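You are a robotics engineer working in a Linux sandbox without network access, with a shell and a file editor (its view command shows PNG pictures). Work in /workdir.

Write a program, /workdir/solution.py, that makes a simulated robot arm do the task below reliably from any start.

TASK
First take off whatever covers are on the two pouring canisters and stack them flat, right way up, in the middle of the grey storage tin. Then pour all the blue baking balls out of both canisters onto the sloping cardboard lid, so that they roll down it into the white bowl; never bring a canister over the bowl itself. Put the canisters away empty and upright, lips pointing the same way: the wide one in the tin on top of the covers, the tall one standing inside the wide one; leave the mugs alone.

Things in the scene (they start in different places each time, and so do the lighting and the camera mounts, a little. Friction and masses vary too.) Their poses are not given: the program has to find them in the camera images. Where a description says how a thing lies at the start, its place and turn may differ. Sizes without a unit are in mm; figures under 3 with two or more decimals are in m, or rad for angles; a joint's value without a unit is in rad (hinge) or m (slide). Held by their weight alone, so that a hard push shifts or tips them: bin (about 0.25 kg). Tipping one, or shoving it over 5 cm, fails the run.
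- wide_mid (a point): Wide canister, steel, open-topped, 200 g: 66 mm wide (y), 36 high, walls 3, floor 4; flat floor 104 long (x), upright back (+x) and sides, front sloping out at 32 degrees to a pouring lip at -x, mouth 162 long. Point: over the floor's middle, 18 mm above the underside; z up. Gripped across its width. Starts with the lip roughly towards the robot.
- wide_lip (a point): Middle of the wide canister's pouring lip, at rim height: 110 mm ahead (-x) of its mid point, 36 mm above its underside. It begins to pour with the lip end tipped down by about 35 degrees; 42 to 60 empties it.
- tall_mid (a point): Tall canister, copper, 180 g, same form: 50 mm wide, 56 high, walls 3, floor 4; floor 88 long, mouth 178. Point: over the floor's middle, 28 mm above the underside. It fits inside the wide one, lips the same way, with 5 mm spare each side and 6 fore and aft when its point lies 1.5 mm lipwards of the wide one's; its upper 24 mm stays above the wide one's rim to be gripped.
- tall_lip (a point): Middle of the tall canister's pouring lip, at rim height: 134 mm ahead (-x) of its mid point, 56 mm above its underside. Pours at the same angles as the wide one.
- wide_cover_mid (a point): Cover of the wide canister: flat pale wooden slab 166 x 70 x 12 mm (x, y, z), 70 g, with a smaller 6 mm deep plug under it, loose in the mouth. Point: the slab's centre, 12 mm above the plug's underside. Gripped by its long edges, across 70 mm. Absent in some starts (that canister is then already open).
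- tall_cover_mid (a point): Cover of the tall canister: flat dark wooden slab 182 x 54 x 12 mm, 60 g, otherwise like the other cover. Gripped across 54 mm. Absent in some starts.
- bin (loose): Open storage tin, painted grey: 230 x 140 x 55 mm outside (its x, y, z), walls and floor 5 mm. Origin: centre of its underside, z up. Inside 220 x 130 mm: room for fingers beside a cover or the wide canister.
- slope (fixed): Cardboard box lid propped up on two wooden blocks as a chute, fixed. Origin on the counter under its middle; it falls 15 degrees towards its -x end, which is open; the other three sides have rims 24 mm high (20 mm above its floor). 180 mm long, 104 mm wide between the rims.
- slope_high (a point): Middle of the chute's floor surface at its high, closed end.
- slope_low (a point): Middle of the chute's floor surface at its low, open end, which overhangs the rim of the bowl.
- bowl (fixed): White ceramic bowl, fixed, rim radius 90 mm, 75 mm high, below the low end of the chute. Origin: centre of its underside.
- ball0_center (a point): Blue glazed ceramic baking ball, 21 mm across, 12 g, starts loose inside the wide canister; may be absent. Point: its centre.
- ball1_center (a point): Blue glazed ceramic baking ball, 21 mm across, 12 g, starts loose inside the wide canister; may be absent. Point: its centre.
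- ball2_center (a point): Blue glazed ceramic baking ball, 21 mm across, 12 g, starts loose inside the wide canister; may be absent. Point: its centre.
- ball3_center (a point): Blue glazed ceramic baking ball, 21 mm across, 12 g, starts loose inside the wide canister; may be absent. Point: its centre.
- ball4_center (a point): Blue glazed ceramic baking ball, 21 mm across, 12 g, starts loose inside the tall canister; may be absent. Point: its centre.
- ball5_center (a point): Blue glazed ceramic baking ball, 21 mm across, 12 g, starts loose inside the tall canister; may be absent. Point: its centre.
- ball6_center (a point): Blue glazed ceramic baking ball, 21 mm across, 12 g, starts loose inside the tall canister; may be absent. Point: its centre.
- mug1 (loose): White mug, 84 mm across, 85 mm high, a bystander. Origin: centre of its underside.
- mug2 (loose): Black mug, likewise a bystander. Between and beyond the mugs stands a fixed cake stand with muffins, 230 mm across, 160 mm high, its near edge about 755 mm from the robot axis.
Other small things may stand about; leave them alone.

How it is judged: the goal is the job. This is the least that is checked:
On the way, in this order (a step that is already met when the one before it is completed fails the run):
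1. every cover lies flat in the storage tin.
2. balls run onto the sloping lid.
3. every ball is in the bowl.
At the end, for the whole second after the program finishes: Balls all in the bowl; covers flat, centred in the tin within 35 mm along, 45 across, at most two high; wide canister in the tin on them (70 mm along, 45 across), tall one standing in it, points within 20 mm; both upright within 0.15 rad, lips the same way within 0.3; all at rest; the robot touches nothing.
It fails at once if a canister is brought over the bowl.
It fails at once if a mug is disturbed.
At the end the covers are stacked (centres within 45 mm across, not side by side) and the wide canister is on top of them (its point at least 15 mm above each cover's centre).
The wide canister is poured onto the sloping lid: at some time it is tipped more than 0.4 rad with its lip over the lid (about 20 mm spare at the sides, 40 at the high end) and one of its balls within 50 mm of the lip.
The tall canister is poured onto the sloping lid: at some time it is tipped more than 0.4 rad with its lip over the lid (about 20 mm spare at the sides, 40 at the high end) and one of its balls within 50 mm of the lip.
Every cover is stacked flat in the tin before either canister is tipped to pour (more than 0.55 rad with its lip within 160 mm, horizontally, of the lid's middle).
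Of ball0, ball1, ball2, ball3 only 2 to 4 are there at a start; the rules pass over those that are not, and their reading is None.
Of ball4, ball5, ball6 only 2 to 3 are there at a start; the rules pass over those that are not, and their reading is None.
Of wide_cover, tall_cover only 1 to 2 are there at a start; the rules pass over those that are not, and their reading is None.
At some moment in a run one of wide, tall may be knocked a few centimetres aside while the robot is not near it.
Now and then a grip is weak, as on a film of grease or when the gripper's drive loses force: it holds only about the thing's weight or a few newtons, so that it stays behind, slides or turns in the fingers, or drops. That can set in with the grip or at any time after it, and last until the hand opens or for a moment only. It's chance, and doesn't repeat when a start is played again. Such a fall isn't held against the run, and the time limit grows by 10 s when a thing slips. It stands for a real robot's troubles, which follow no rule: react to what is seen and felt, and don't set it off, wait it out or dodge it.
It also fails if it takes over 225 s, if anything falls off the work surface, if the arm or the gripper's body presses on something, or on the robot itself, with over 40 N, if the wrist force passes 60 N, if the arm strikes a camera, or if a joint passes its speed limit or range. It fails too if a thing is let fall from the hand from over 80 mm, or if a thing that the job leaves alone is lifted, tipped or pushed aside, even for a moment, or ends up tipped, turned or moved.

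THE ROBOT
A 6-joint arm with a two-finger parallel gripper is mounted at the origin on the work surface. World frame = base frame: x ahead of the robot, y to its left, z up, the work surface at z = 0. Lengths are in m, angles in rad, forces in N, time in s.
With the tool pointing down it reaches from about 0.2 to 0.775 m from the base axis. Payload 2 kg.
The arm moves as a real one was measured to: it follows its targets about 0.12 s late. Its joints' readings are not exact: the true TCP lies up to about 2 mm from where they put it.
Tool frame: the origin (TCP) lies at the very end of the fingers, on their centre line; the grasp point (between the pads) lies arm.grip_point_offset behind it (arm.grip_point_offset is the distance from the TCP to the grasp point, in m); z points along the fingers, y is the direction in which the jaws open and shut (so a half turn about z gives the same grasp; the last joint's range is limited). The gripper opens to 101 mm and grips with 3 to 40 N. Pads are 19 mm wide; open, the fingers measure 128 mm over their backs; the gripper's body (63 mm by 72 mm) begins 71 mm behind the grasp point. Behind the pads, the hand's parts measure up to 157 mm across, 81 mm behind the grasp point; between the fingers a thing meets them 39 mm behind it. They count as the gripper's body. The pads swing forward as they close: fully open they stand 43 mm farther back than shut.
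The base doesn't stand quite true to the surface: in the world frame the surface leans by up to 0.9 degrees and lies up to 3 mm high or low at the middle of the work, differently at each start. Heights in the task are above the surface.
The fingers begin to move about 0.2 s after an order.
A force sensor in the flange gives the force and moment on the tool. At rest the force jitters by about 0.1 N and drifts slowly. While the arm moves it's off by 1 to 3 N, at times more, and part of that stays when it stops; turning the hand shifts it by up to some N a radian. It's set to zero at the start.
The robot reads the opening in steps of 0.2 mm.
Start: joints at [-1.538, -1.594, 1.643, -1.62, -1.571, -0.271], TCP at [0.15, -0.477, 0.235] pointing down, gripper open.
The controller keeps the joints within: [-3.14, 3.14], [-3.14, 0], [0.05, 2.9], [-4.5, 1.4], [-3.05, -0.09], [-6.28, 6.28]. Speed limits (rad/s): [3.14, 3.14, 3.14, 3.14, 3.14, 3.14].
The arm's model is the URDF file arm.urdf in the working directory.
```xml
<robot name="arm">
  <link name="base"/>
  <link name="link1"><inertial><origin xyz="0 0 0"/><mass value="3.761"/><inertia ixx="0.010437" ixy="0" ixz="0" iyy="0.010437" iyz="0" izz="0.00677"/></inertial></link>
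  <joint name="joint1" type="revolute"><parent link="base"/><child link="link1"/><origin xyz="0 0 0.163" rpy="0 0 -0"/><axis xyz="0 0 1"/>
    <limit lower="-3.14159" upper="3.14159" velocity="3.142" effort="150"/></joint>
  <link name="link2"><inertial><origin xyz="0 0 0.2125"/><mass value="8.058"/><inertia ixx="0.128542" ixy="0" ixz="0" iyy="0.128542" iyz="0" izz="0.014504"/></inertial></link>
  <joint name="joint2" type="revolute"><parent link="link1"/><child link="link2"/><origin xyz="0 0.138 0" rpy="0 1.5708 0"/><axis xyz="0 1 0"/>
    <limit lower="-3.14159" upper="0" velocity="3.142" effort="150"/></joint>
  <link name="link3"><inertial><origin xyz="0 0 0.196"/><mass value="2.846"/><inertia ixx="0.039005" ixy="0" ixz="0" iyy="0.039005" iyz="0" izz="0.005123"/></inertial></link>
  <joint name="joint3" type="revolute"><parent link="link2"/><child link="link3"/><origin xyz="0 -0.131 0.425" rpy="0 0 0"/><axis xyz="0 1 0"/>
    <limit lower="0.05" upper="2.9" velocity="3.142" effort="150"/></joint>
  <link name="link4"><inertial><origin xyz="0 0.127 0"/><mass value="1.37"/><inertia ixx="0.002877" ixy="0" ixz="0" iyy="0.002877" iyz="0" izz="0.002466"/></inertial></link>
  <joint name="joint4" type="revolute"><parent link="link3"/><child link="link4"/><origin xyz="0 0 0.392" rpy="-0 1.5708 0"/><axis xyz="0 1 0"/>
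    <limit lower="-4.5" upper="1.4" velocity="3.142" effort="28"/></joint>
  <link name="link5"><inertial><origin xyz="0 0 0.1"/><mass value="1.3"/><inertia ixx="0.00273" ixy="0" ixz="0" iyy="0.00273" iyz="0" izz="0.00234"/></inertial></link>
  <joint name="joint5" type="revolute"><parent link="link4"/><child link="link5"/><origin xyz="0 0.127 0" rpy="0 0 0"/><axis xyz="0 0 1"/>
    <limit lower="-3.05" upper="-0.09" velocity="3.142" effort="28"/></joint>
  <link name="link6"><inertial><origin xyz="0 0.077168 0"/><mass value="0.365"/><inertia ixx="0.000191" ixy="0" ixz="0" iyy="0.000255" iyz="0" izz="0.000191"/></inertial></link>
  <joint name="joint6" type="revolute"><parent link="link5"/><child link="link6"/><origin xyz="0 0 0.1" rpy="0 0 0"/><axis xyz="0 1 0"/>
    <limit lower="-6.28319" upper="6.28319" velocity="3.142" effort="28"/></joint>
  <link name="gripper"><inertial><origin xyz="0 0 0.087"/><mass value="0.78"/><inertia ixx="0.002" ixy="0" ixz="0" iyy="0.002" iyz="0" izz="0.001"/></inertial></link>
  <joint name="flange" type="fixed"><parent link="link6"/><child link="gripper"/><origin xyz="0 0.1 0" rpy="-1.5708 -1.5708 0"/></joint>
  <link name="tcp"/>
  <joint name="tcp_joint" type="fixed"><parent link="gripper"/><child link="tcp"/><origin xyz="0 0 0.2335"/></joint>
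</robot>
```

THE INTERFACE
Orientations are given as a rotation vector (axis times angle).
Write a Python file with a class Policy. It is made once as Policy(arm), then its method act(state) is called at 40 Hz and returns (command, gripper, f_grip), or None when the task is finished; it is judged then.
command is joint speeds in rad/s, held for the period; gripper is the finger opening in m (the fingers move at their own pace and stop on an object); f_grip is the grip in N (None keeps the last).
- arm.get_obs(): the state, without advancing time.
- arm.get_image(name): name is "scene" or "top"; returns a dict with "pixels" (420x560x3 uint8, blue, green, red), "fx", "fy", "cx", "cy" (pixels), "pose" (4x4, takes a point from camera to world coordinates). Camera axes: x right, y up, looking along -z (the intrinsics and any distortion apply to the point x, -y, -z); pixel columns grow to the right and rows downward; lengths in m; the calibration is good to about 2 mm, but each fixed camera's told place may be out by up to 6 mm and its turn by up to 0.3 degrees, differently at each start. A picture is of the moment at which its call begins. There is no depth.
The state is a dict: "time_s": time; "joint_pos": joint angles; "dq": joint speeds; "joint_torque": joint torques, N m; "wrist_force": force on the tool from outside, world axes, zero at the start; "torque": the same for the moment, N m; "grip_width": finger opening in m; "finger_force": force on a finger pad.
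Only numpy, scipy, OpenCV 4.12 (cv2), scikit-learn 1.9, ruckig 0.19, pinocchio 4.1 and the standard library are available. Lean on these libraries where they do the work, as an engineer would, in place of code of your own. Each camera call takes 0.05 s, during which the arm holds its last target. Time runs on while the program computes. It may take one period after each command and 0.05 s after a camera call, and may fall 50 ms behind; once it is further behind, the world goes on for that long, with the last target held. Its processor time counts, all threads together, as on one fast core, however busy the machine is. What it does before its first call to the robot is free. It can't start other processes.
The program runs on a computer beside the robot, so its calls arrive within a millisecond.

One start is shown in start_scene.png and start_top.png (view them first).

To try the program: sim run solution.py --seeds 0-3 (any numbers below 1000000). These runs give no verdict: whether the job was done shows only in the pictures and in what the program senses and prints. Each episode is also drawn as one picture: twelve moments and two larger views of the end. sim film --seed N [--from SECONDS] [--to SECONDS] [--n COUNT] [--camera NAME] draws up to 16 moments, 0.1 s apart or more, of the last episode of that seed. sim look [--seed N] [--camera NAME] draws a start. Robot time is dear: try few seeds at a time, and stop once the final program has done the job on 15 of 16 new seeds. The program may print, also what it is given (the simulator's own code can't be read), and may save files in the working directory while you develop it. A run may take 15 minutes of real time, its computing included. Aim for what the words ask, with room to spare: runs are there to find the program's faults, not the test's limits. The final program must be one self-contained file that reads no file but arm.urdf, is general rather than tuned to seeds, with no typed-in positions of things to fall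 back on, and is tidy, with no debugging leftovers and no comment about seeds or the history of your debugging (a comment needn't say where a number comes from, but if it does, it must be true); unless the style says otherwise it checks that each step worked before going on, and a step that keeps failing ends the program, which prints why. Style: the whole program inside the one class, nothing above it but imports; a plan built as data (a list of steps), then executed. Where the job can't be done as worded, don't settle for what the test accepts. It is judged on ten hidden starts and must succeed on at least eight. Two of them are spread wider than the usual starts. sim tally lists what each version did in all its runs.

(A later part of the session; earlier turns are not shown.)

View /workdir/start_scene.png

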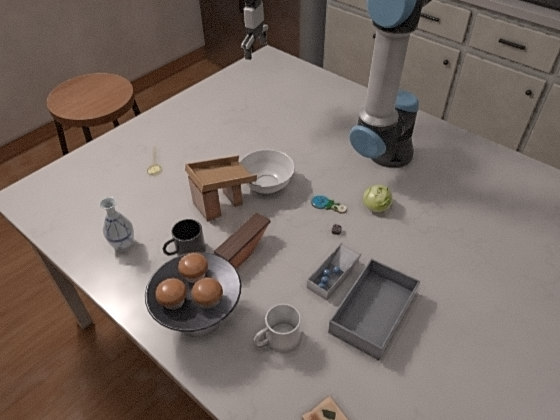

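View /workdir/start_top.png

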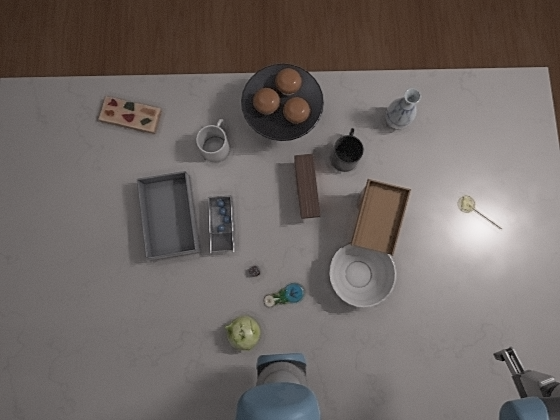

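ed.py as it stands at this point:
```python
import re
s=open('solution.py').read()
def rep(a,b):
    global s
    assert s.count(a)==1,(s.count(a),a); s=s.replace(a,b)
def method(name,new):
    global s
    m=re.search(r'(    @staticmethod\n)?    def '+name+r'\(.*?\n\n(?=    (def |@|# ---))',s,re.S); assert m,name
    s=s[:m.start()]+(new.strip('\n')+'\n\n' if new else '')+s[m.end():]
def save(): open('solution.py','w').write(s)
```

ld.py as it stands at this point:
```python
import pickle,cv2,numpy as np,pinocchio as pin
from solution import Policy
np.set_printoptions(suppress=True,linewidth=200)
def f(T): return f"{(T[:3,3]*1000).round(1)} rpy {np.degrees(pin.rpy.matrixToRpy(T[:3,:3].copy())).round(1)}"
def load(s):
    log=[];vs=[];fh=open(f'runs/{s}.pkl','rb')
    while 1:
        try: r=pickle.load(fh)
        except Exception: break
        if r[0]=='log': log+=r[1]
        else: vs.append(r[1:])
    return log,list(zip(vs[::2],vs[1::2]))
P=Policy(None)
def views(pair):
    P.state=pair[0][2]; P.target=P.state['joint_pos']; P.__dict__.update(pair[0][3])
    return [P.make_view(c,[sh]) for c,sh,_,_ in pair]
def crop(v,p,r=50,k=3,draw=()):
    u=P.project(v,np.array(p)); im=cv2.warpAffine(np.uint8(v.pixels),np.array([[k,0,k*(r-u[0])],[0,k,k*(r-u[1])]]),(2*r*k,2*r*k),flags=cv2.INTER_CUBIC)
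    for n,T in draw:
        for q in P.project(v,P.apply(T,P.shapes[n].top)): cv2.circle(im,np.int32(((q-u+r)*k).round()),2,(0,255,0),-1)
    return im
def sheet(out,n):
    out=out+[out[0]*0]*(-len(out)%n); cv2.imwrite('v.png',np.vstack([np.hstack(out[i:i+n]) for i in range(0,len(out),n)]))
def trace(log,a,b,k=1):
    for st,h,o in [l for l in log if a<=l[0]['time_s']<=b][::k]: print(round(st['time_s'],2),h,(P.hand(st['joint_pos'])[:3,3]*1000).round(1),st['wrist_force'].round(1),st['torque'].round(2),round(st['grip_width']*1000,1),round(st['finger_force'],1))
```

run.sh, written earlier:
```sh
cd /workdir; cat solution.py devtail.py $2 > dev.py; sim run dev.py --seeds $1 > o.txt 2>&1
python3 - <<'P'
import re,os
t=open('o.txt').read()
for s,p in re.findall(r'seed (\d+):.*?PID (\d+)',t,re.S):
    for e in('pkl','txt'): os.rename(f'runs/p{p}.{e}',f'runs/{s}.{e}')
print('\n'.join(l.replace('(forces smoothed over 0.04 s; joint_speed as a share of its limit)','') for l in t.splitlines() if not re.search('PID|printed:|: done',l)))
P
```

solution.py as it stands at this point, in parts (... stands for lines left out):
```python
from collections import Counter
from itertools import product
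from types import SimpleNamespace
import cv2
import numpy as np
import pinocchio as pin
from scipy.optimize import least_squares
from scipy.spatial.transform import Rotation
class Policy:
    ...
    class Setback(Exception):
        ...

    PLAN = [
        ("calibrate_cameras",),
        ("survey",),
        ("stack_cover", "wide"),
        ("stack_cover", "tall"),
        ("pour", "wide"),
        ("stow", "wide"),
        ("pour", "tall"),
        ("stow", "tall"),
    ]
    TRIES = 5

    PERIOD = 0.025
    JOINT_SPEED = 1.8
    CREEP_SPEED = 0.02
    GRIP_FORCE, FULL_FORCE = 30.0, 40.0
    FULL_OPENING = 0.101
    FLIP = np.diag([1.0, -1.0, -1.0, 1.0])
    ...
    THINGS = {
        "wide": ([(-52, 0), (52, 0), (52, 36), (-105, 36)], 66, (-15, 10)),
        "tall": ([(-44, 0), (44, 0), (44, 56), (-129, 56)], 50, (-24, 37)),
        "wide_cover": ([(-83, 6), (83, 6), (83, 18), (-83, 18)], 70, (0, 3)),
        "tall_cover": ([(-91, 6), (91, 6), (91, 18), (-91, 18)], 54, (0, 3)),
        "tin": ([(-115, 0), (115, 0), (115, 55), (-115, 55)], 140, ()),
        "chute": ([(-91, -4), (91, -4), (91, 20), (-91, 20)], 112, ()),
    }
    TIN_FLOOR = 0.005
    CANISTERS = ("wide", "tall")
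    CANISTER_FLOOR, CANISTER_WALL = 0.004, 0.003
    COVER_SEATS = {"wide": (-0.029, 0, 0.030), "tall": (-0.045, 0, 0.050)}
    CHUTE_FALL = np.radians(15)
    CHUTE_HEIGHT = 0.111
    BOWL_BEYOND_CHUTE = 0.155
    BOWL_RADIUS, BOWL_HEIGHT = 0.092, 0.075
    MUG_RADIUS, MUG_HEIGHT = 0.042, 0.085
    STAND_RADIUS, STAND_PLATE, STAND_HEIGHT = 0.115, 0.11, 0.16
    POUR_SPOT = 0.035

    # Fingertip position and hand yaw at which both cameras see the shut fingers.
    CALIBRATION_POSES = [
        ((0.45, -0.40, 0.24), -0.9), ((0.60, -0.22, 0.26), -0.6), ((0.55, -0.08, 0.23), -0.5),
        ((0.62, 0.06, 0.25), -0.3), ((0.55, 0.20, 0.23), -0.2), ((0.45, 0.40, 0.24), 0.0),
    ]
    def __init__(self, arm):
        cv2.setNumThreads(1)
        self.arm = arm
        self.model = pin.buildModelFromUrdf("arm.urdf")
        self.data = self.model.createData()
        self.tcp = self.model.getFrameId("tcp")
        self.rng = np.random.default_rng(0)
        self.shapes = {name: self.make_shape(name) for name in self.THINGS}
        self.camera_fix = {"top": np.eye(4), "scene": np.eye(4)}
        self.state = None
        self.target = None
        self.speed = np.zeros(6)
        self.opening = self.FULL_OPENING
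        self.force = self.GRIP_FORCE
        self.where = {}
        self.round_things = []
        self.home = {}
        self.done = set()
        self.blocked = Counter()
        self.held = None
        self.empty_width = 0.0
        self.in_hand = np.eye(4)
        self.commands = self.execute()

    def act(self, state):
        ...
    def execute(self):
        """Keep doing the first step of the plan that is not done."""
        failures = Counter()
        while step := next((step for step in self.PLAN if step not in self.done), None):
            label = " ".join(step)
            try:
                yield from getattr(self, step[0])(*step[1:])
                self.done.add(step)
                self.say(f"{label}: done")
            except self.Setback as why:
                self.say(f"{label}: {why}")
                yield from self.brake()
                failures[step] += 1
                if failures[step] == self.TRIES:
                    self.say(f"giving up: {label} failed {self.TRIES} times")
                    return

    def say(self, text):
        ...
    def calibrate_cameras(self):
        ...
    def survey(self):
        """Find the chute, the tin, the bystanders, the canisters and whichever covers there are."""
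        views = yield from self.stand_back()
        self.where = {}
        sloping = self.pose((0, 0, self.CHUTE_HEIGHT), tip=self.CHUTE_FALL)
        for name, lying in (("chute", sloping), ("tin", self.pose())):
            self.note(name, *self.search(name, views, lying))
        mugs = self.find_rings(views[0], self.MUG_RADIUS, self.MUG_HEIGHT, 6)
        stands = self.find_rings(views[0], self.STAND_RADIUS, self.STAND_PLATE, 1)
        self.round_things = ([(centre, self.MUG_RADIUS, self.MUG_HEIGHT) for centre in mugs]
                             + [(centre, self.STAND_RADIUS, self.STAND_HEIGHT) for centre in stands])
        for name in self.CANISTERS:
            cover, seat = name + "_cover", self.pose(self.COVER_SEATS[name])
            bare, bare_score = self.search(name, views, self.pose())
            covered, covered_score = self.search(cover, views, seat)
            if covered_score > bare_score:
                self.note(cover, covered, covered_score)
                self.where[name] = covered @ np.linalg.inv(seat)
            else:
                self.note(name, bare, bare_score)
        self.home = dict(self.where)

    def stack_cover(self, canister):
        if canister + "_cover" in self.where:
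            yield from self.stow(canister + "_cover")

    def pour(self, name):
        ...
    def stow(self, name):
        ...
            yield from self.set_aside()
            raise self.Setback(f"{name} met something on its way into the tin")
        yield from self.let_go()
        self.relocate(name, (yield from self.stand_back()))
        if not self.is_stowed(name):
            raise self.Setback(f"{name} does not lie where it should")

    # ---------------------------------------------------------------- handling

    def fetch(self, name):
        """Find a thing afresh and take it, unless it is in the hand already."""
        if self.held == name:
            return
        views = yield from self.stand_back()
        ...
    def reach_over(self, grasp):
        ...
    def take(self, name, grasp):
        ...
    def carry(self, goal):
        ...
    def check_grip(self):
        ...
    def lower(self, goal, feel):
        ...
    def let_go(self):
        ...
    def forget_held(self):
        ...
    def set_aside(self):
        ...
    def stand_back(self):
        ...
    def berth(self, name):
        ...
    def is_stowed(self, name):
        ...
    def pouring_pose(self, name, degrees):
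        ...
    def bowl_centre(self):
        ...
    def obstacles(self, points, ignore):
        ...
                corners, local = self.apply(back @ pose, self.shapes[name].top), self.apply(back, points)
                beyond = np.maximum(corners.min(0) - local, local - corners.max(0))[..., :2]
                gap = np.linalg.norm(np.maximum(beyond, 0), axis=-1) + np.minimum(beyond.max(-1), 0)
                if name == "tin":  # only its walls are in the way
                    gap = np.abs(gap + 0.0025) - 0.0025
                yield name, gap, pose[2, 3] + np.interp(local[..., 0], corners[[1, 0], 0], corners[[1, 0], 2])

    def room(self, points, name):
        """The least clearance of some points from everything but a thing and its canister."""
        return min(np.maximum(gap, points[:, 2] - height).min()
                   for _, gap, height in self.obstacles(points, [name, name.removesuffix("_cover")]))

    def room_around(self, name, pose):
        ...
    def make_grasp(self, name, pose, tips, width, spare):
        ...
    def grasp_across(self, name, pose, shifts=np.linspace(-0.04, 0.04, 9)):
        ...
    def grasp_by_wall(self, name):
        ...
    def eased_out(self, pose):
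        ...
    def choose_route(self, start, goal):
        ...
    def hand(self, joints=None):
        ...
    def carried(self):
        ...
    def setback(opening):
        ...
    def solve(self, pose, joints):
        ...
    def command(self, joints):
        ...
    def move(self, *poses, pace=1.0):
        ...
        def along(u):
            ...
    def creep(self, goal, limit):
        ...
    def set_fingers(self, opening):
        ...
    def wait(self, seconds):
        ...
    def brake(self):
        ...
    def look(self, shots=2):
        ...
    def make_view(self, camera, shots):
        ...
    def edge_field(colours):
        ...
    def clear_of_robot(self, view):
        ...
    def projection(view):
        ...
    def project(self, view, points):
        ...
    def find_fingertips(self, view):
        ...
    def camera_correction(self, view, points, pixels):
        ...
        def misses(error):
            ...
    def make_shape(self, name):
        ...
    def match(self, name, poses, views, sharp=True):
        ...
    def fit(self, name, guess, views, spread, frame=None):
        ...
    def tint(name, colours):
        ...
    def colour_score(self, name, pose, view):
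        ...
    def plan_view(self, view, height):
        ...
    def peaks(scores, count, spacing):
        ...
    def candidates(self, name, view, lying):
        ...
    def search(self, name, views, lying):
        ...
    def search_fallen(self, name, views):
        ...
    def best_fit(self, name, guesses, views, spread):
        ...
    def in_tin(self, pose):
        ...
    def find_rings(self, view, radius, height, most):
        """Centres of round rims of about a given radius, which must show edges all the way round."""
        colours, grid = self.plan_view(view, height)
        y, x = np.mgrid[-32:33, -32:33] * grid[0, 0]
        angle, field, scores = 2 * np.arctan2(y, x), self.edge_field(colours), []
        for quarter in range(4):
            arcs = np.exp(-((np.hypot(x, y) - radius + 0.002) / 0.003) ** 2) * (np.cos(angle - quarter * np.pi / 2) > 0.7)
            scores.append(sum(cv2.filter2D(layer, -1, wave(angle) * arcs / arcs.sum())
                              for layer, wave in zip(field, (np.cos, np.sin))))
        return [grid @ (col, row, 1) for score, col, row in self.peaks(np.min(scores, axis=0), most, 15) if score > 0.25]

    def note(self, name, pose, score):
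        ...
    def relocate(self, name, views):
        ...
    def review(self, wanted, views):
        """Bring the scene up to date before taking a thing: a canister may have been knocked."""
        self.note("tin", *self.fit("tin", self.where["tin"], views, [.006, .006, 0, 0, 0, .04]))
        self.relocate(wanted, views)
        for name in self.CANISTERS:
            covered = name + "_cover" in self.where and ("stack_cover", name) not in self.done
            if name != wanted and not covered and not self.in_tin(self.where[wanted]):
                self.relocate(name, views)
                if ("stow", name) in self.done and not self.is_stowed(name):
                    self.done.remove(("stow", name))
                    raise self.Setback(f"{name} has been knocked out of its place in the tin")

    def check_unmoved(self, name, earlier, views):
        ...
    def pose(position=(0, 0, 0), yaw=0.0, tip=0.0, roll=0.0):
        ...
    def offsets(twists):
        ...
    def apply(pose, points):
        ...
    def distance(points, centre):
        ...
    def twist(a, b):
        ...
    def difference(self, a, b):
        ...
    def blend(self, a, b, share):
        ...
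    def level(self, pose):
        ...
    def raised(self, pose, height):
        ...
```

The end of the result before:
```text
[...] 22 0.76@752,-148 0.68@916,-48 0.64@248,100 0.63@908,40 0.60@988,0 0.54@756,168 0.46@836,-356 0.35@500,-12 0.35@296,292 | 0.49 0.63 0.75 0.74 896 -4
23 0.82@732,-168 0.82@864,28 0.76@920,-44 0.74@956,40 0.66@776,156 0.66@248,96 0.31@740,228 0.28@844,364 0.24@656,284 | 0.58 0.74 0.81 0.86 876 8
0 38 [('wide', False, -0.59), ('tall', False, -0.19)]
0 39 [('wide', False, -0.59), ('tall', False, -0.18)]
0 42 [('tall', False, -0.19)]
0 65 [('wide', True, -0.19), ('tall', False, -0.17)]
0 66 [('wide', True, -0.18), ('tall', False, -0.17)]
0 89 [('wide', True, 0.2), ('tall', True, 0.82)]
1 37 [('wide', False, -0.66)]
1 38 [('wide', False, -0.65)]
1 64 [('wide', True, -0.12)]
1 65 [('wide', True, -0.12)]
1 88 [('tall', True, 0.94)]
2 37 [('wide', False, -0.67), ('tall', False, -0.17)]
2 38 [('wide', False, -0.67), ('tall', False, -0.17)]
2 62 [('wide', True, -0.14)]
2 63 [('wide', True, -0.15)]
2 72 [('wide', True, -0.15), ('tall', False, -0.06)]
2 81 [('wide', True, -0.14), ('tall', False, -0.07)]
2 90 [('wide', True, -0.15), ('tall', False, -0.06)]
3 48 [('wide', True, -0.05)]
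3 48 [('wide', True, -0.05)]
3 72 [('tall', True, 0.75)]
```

```bash
cd /workdir; cat > e2.py <<'E'
from ed import *
import ed
a=ed.s.index("        mugs = self.find_rings"); b=ed.s.index("        for name in self.CANISTERS:\n            cover, seat")
rep(ed.s[a:b],"")
rep("        self.home = dict(self.where)\n","""        self.home = dict(self.where)
        rims = self.find_rings(views[0], self.MUG_RADIUS, self.MUG_HEIGHT, 8)
        mugs = [centre for centre in rims if self.room(np.array([[*centre, 0]])) > 0.8 * self.MUG_RADIUS]
        stands = self.find_rings(views[0], self.STAND_RADIUS, self.STAND_PLATE, 1)
        self.round_things = ([(centre, self.MUG_RADIUS, self.MUG_HEIGHT) for centre in mugs]
                             + [(centre, self.STAND_RADIUS, self.STAND_HEIGHT) for centre in stands])
""")
rep("def room(self, points, name):",'def room(self, points, name=""):')
rep("0.115, 0.11, 0.16","0.115, 0.12, 0.16")
rep("most, 15) if score > 0.25]","most, 22) if score > 0.33]")
rep('''        ("stow", "wide"),
''','''        ("stow", "wide"),
        ("check_empty", "wide"),
''')
rep('''        ("stow", "tall"),
''','''        ("stow", "tall"),
        ("check_empty", "tall"),
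''')
rep("    # ---------------------------------------------------------------- handling",'''    def check_empty(self, name):
        """Look into a stowed canister; if a ball is left, have it poured once more."""
        views = yield from self.stand_back()
        if self.holds_balls(name, views[0]):
            if not self.failures["check_empty", name]:
                self.done -= {("pour", name), ("stow", name)}
            raise self.Setback(f"a ball is left in {name}")

    # ---------------------------------------------------------------- handling''')
rep("        failures = Counter()\n","")
rep(" failures[step] += 1"," self.failures[step] += 1"); rep("if failures[","if self.failures[")
rep("        self.blocked = Counter()\n","        self.failures = Counter()\n        self.blocked = Counter()\n")
rep("    def note(",'''    def holds_balls(self, name, view):
        """Whether any spot just over a canister's floor is markedly bluer than the rest."""
        shape = self.shapes[name]
        x, y = shape.outline[1, 0] - 0.012, shape.width / 2 - 0.012
        spots = np.mgrid[-x - 0.01:x:20j, -y:y:7j, 0.018:0.018:1j].T[0]
        pixels = np.float32(self.project(view, self.apply(self.where[name], spots)))
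        warmth = cv2.remap(self.warmth(view), pixels, None, cv2.INTER_LINEAR)
        return warmth.min() < min(0.1, np.percentile(warmth, 75) - 0.25)

    @staticmethod
    def warmth(view):
        return cv2.GaussianBlur(view.colours[..., 1] + view.colours[..., 2], (0, 0), 1.2)

    def note(''')
save()
E
python3 e2.py; cat > inj.py <<'E'

_Q=Policy
class Policy(_Q):
    def __init__(s,arm):
        super().__init__(arm); r=np.random.default_rng(os.getpid()); s.t0=None; s.until=-1
        s.drops={r.choice(['wide_cover','tall_cover']):r.uniform(.3,2.8), ['wide','tall'][os.getpid()%2]:r.uniform(.3,3.2)}
    def act(s,st):
        r=super().act(st); t=st['time_s']
        if r is None: return r
        s.t0=(s.t0 or t) if s.held else None
        if s.held in s.drops and t-s.t0>s.drops[s.held]: s.say(f'INJECT {s.held} {_f(s.carried())}'); del s.drops[s.held]; s.until=t+.35; s.w=st['grip_width']+.003
        return (r[0],s.w,r[2]) if t<s.until else r
E
bash run.sh 2; bash run.sh 4-7 inj.py; cat > fin.py <<'E'
from ld import *
import sys
out=[]
for s in sys.argv[1:]:
    s,*t=s.split('@'); log,vs=load(s); V=views(min(vs,key=lambda p:abs(p[0][2]['time_s']-float(t[0]))) if t else vs[-1])
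    im=cv2.resize(np.hstack([np.uint8(V[0].pixels[110:370,90:470]),np.uint8(V[1].pixels[100:360,130:480])]),None,fx=1.3,fy=1.3,interpolation=cv2.INTER_CUBIC); cv2.putText(im,f"{s} t={P.state['time_s']:.0f}",(5,20),0,.7,(0,255,255),2); out.append(im)
    w=[(l[0]['time_s'],l[1],l[0]['finger_force']) for l in log if l[1] and l[0]['finger_force']<26]
    if w and not t: print(s,'weak',w[0],w[-1],np.median([a[2] for a in w]))
sheet(out,2)
E
python3 fin.py 2 4 5 6 7
```

View /workdir/v.png

```text
seed 2: stopped at 2.25 s: the program stopped with an error, or used up its computing time (2.25 s)
  peaks : {'wrist_N': 0.49, 'joint_speed': 0.44}
    Traceback (most recent call last):
      File "/workdir/dev.py", line 892, in act
        r=super().act(st); s.log.append((st,s.held,s.opening))
      File "/workdir/dev.py", line 102, in act
        self.speed = next(self.commands, None)
                     ~~~~^^^^^^^^^^^^^^^^^^^^^
      File "/workdir/dev.py", line 117, in execute
        yield from getattr(self, step[0])(*step[1:])
      File "/workdir/dev.py", line 140, in calibrate_cameras
        views = yield from self.look(shots=1)
                ^^^^^^^^^^^^^^^^^^^^^^^^^^^^^
      File "/workdir/dev.py", line 530, in look
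        return [self.make_view(camera, [self.arm.get_image(camera) for _ in range(shots)])
                ~~~~~~~~~~~~~~^^^^^^^^^^^^^^^^^^^^^^^^^^^^^^^^^^^^^^^^^^^^^^^^^^^^^^^^^^^^
      File "/workdir/dev.py", line 897, in make_view
        pickle.dump(('view',c,dict(shots[0],pixels=np.uint8(v.pixels+.5)),s.state,dict(camera_fix=s.camera_fix,where=s.where,held=s.held,in_hand=s.in_hand,stacked=s.stacked,round_things=s.round_things)),s.out); return v
                                                                                                                                                                   ^^^^^^^^^
    AttributeError: 'Policy' object has no attribute 'stacked'
seed 2 drawn, picture: /workdir/pics/film_35_2.png
1 run
seed 4: stopped at 2.25 s: the program stopped with an error, or used up its computing time (2.25 s)
  peaks : {'wrist_N': 0.49, 'joint_speed': 0.44}
    Traceback (most recent call last):
      File "/workdir/dev.py", line 916, in act
        r=super().act(st); t=st['time_s']
      File "/workdir/dev.py", line 892, in act
        r=super().act(st); s.log.append((st,s.held,s.opening))
      File "/workdir/dev.py", line 102, in act
        self.speed = next(self.commands, None)
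                     ~~~~^^^^^^^^^^^^^^^^^^^^^
      File "/workdir/dev.py", line 117, in execute
        yield from getattr(self, step[0])(*step[1:])
      File "/workdir/dev.py", line 140, in calibrate_cameras
        views = yield from self.look(shots=1)
                ^^^^^^^^^^^^^^^^^^^^^^^^^^^^^
      File "/workdir/dev.py", line 530, in look
        return [self.make_view(camera, [self.arm.get_image(camera) for _ in range(shots)])
                ~~~~~~~~~~~~~~^^^^^^^^^^^^^^^^^^^^^^^^^^^^^^^^^^^^^^^^^^^^^^^^^^^^^^^^^^^^
      File "/workdir/dev.py", line 897, in make_view
        pickle.dump(('view',c,dict(shots[0],pixels=np.uint8(v.pixels+.5)),s.state,dict(camera_fix=s.camera_fix,where=s.where,held=s.held,in_hand=s.in_hand,stacked=s.stacked,round_things=s.round_things)),s.out); return v
                                                                                                                                                                   ^^^^^^^^^
    AttributeError: 'Policy' object has no attribute 'stacked'
seed 5: stopped at 2.25 s: the program stopped with an error, or used up its computing time (2.25 s)
  peaks : {'wrist_N': 0.5, 'joint_speed': 0.44}
    Traceback (most recent call last):
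      File "/workdir/dev.py", line 916, in act
        r=super().act(st); t=st['time_s']
      File "/workdir/dev.py", line 892, in act
        r=super().act(st); s.log.append((st,s.held,s.opening))
      File "/workdir/dev.py", line 102, in act
        self.speed = next(self.commands, None)
                     ~~~~^^^^^^^^^^^^^^^^^^^^^
      File "/workdir/dev.py", line 117, in execute
        yield from getattr(self, step[0])(*step[1:])
      File "/workdir/dev.py", line 140, in calibrate_cameras
        views = yield from self.look(shots=1)
                ^^^^^^^^^^^^^^^^^^^^^^^^^^^^^
      File "/workdir/dev.py", line 530, in look
        return [self.make_view(camera, [self.arm.get_image(camera) for _ in range(shots)])
                ~~~~~~~~~~~~~~^^^^^^^^^^^^^^^^^^^^^^^^^^^^^^^^^^^^^^^^^^^^^^^^^^^^^^^^^^^^
      File "/workdir/dev.py", line 897, in make_view
        pickle.dump(('view',c,dict(shots[0],pixels=np.uint8(v.pixels+.5)),s.state,dict(camera_fix=s.camera_fix,where=s.where,held=s.held,in_hand=s.in_hand,stacked=s.stacked,round_things=s.round_things)),s.out); return v
                                                                                                                                                                   ^^^^^^^^^
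    AttributeError: 'Policy' object has no attribute 'stacked'
seed 6: stopped at 2.25 s: the program stopped with an error, or used up its computing time (2.25 s)
  peaks : {'wrist_N': 0.5, 'joint_speed': 0.44}
    Traceback (most recent call last):
      File "/workdir/dev.py", line 916, in act
        r=super().act(st); t=st['time_s']
      File "/workdir/dev.py", line 892, in act
        r=super().act(st); s.log.append((st,s.held,s.opening))
      File "/workdir/dev.py", line 102, in act
        self.speed = next(self.commands, None)
                     ~~~~^^^^^^^^^^^^^^^^^^^^^
      File "/workdir/dev.py", line 117, in execute
        yield from getattr(self, step[0])(*step[1:])
      File "/workdir/dev.py", line 140, in calibrate_cameras
        views = yield from self.look(shots=1)
                ^^^^^^^^^^^^^^^^^^^^^^^^^^^^^
      File "/workdir/dev.py", line 530, in look
        return [self.make_view(camera, [self.arm.get_image(camera) for _ in range(shots)])
                ~~~~~~~~~~~~~~^^^^^^^^^^^^^^^^^^^^^^^^^^^^^^^^^^^^^^^^^^^^^^^^^^^^^^^^^^^^
      File "/workdir/dev.py", line 897, in make_view
        pickle.dump(('view',c,dict(shots[0],pixels=np.uint8(v.pixels+.5)),s.state,dict(camera_fix=s.camera_fix,where=s.where,held=s.held,in_hand=s.in_hand,stacked=s.stacked,round_things=s.round_things)),s.out); return v
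                                                                                                                                                                   ^^^^^^^^^
    AttributeError: 'Policy' object has no attribute 'stacked'
seed 7: stopped at 2.25 s: the program stopped with an error, or used up its computing time (2.25 s)
  peaks : {'wrist_N': 0.49, 'joint_speed': 0.44}
    Traceback (most recent call last):
      File "/workdir/dev.py", line 916, in act
        r=super().act(st); t=st['time_s']
      File "/workdir/dev.py", line 892, in act
        r=super().act(st); s.log.append((st,s.held,s.opening))
      File "/workdir/dev.py", line 102, in act
        self.speed = next(self.commands, None)
                     ~~~~^^^^^^^^^^^^^^^^^^^^^
      File "/workdir/dev.py", line 117, in execute
        yield from getattr(self, step[0])(*step[1:])
      File "/workdir/dev.py", line 140, in calibrate_cameras
        views = yield from self.look(shots=1)
                ^^^^^^^^^^^^^^^^^^^^^^^^^^^^^
      File "/workdir/dev.py", line 530, in look
        return [self.make_view(camera, [self.arm.get_image(camera) for _ in range(shots)])
                ~~~~~~~~~~~~~~^^^^^^^^^^^^^^^^^^^^^^^^^^^^^^^^^^^^^^^^^^^^^^^^^^^^^^^^^^^^
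      File "/workdir/dev.py", line 897, in make_view
        pickle.dump(('view',c,dict(shots[0],pixels=np.uint8(v.pixels+.5)),s.state,dict(camera_fix=s.camera_fix,where=s.where,held=s.held,in_hand=s.in_hand,stacked=s.stacked,round_things=s.round_things)),s.out); return v
                                                                                                                                                                   ^^^^^^^^^
    AttributeError: 'Policy' object has no attribute 'stacked'
seed 4 drawn, picture: /workdir/pics/film_39_4.png
seed 5 drawn, picture: /workdir/pics/film_39_5.png
seed 6 drawn, picture: /workdir/pics/film_39_6.png
seed 7 drawn, picture: /workdir/pics/film_39_7.png
4 run
Traceback (most recent call last):
  File "/workdir/fin.py", line 5, in <module>
    s,*t=s.split('@'); log,vs=load(s); V=views(min(vs,key=lambda p:abs(p[0][2]['time_s']-float(t[0]))) if t else vs[-1])
                                                                                                                 ~~^^^^
IndexError: list index out of range
```

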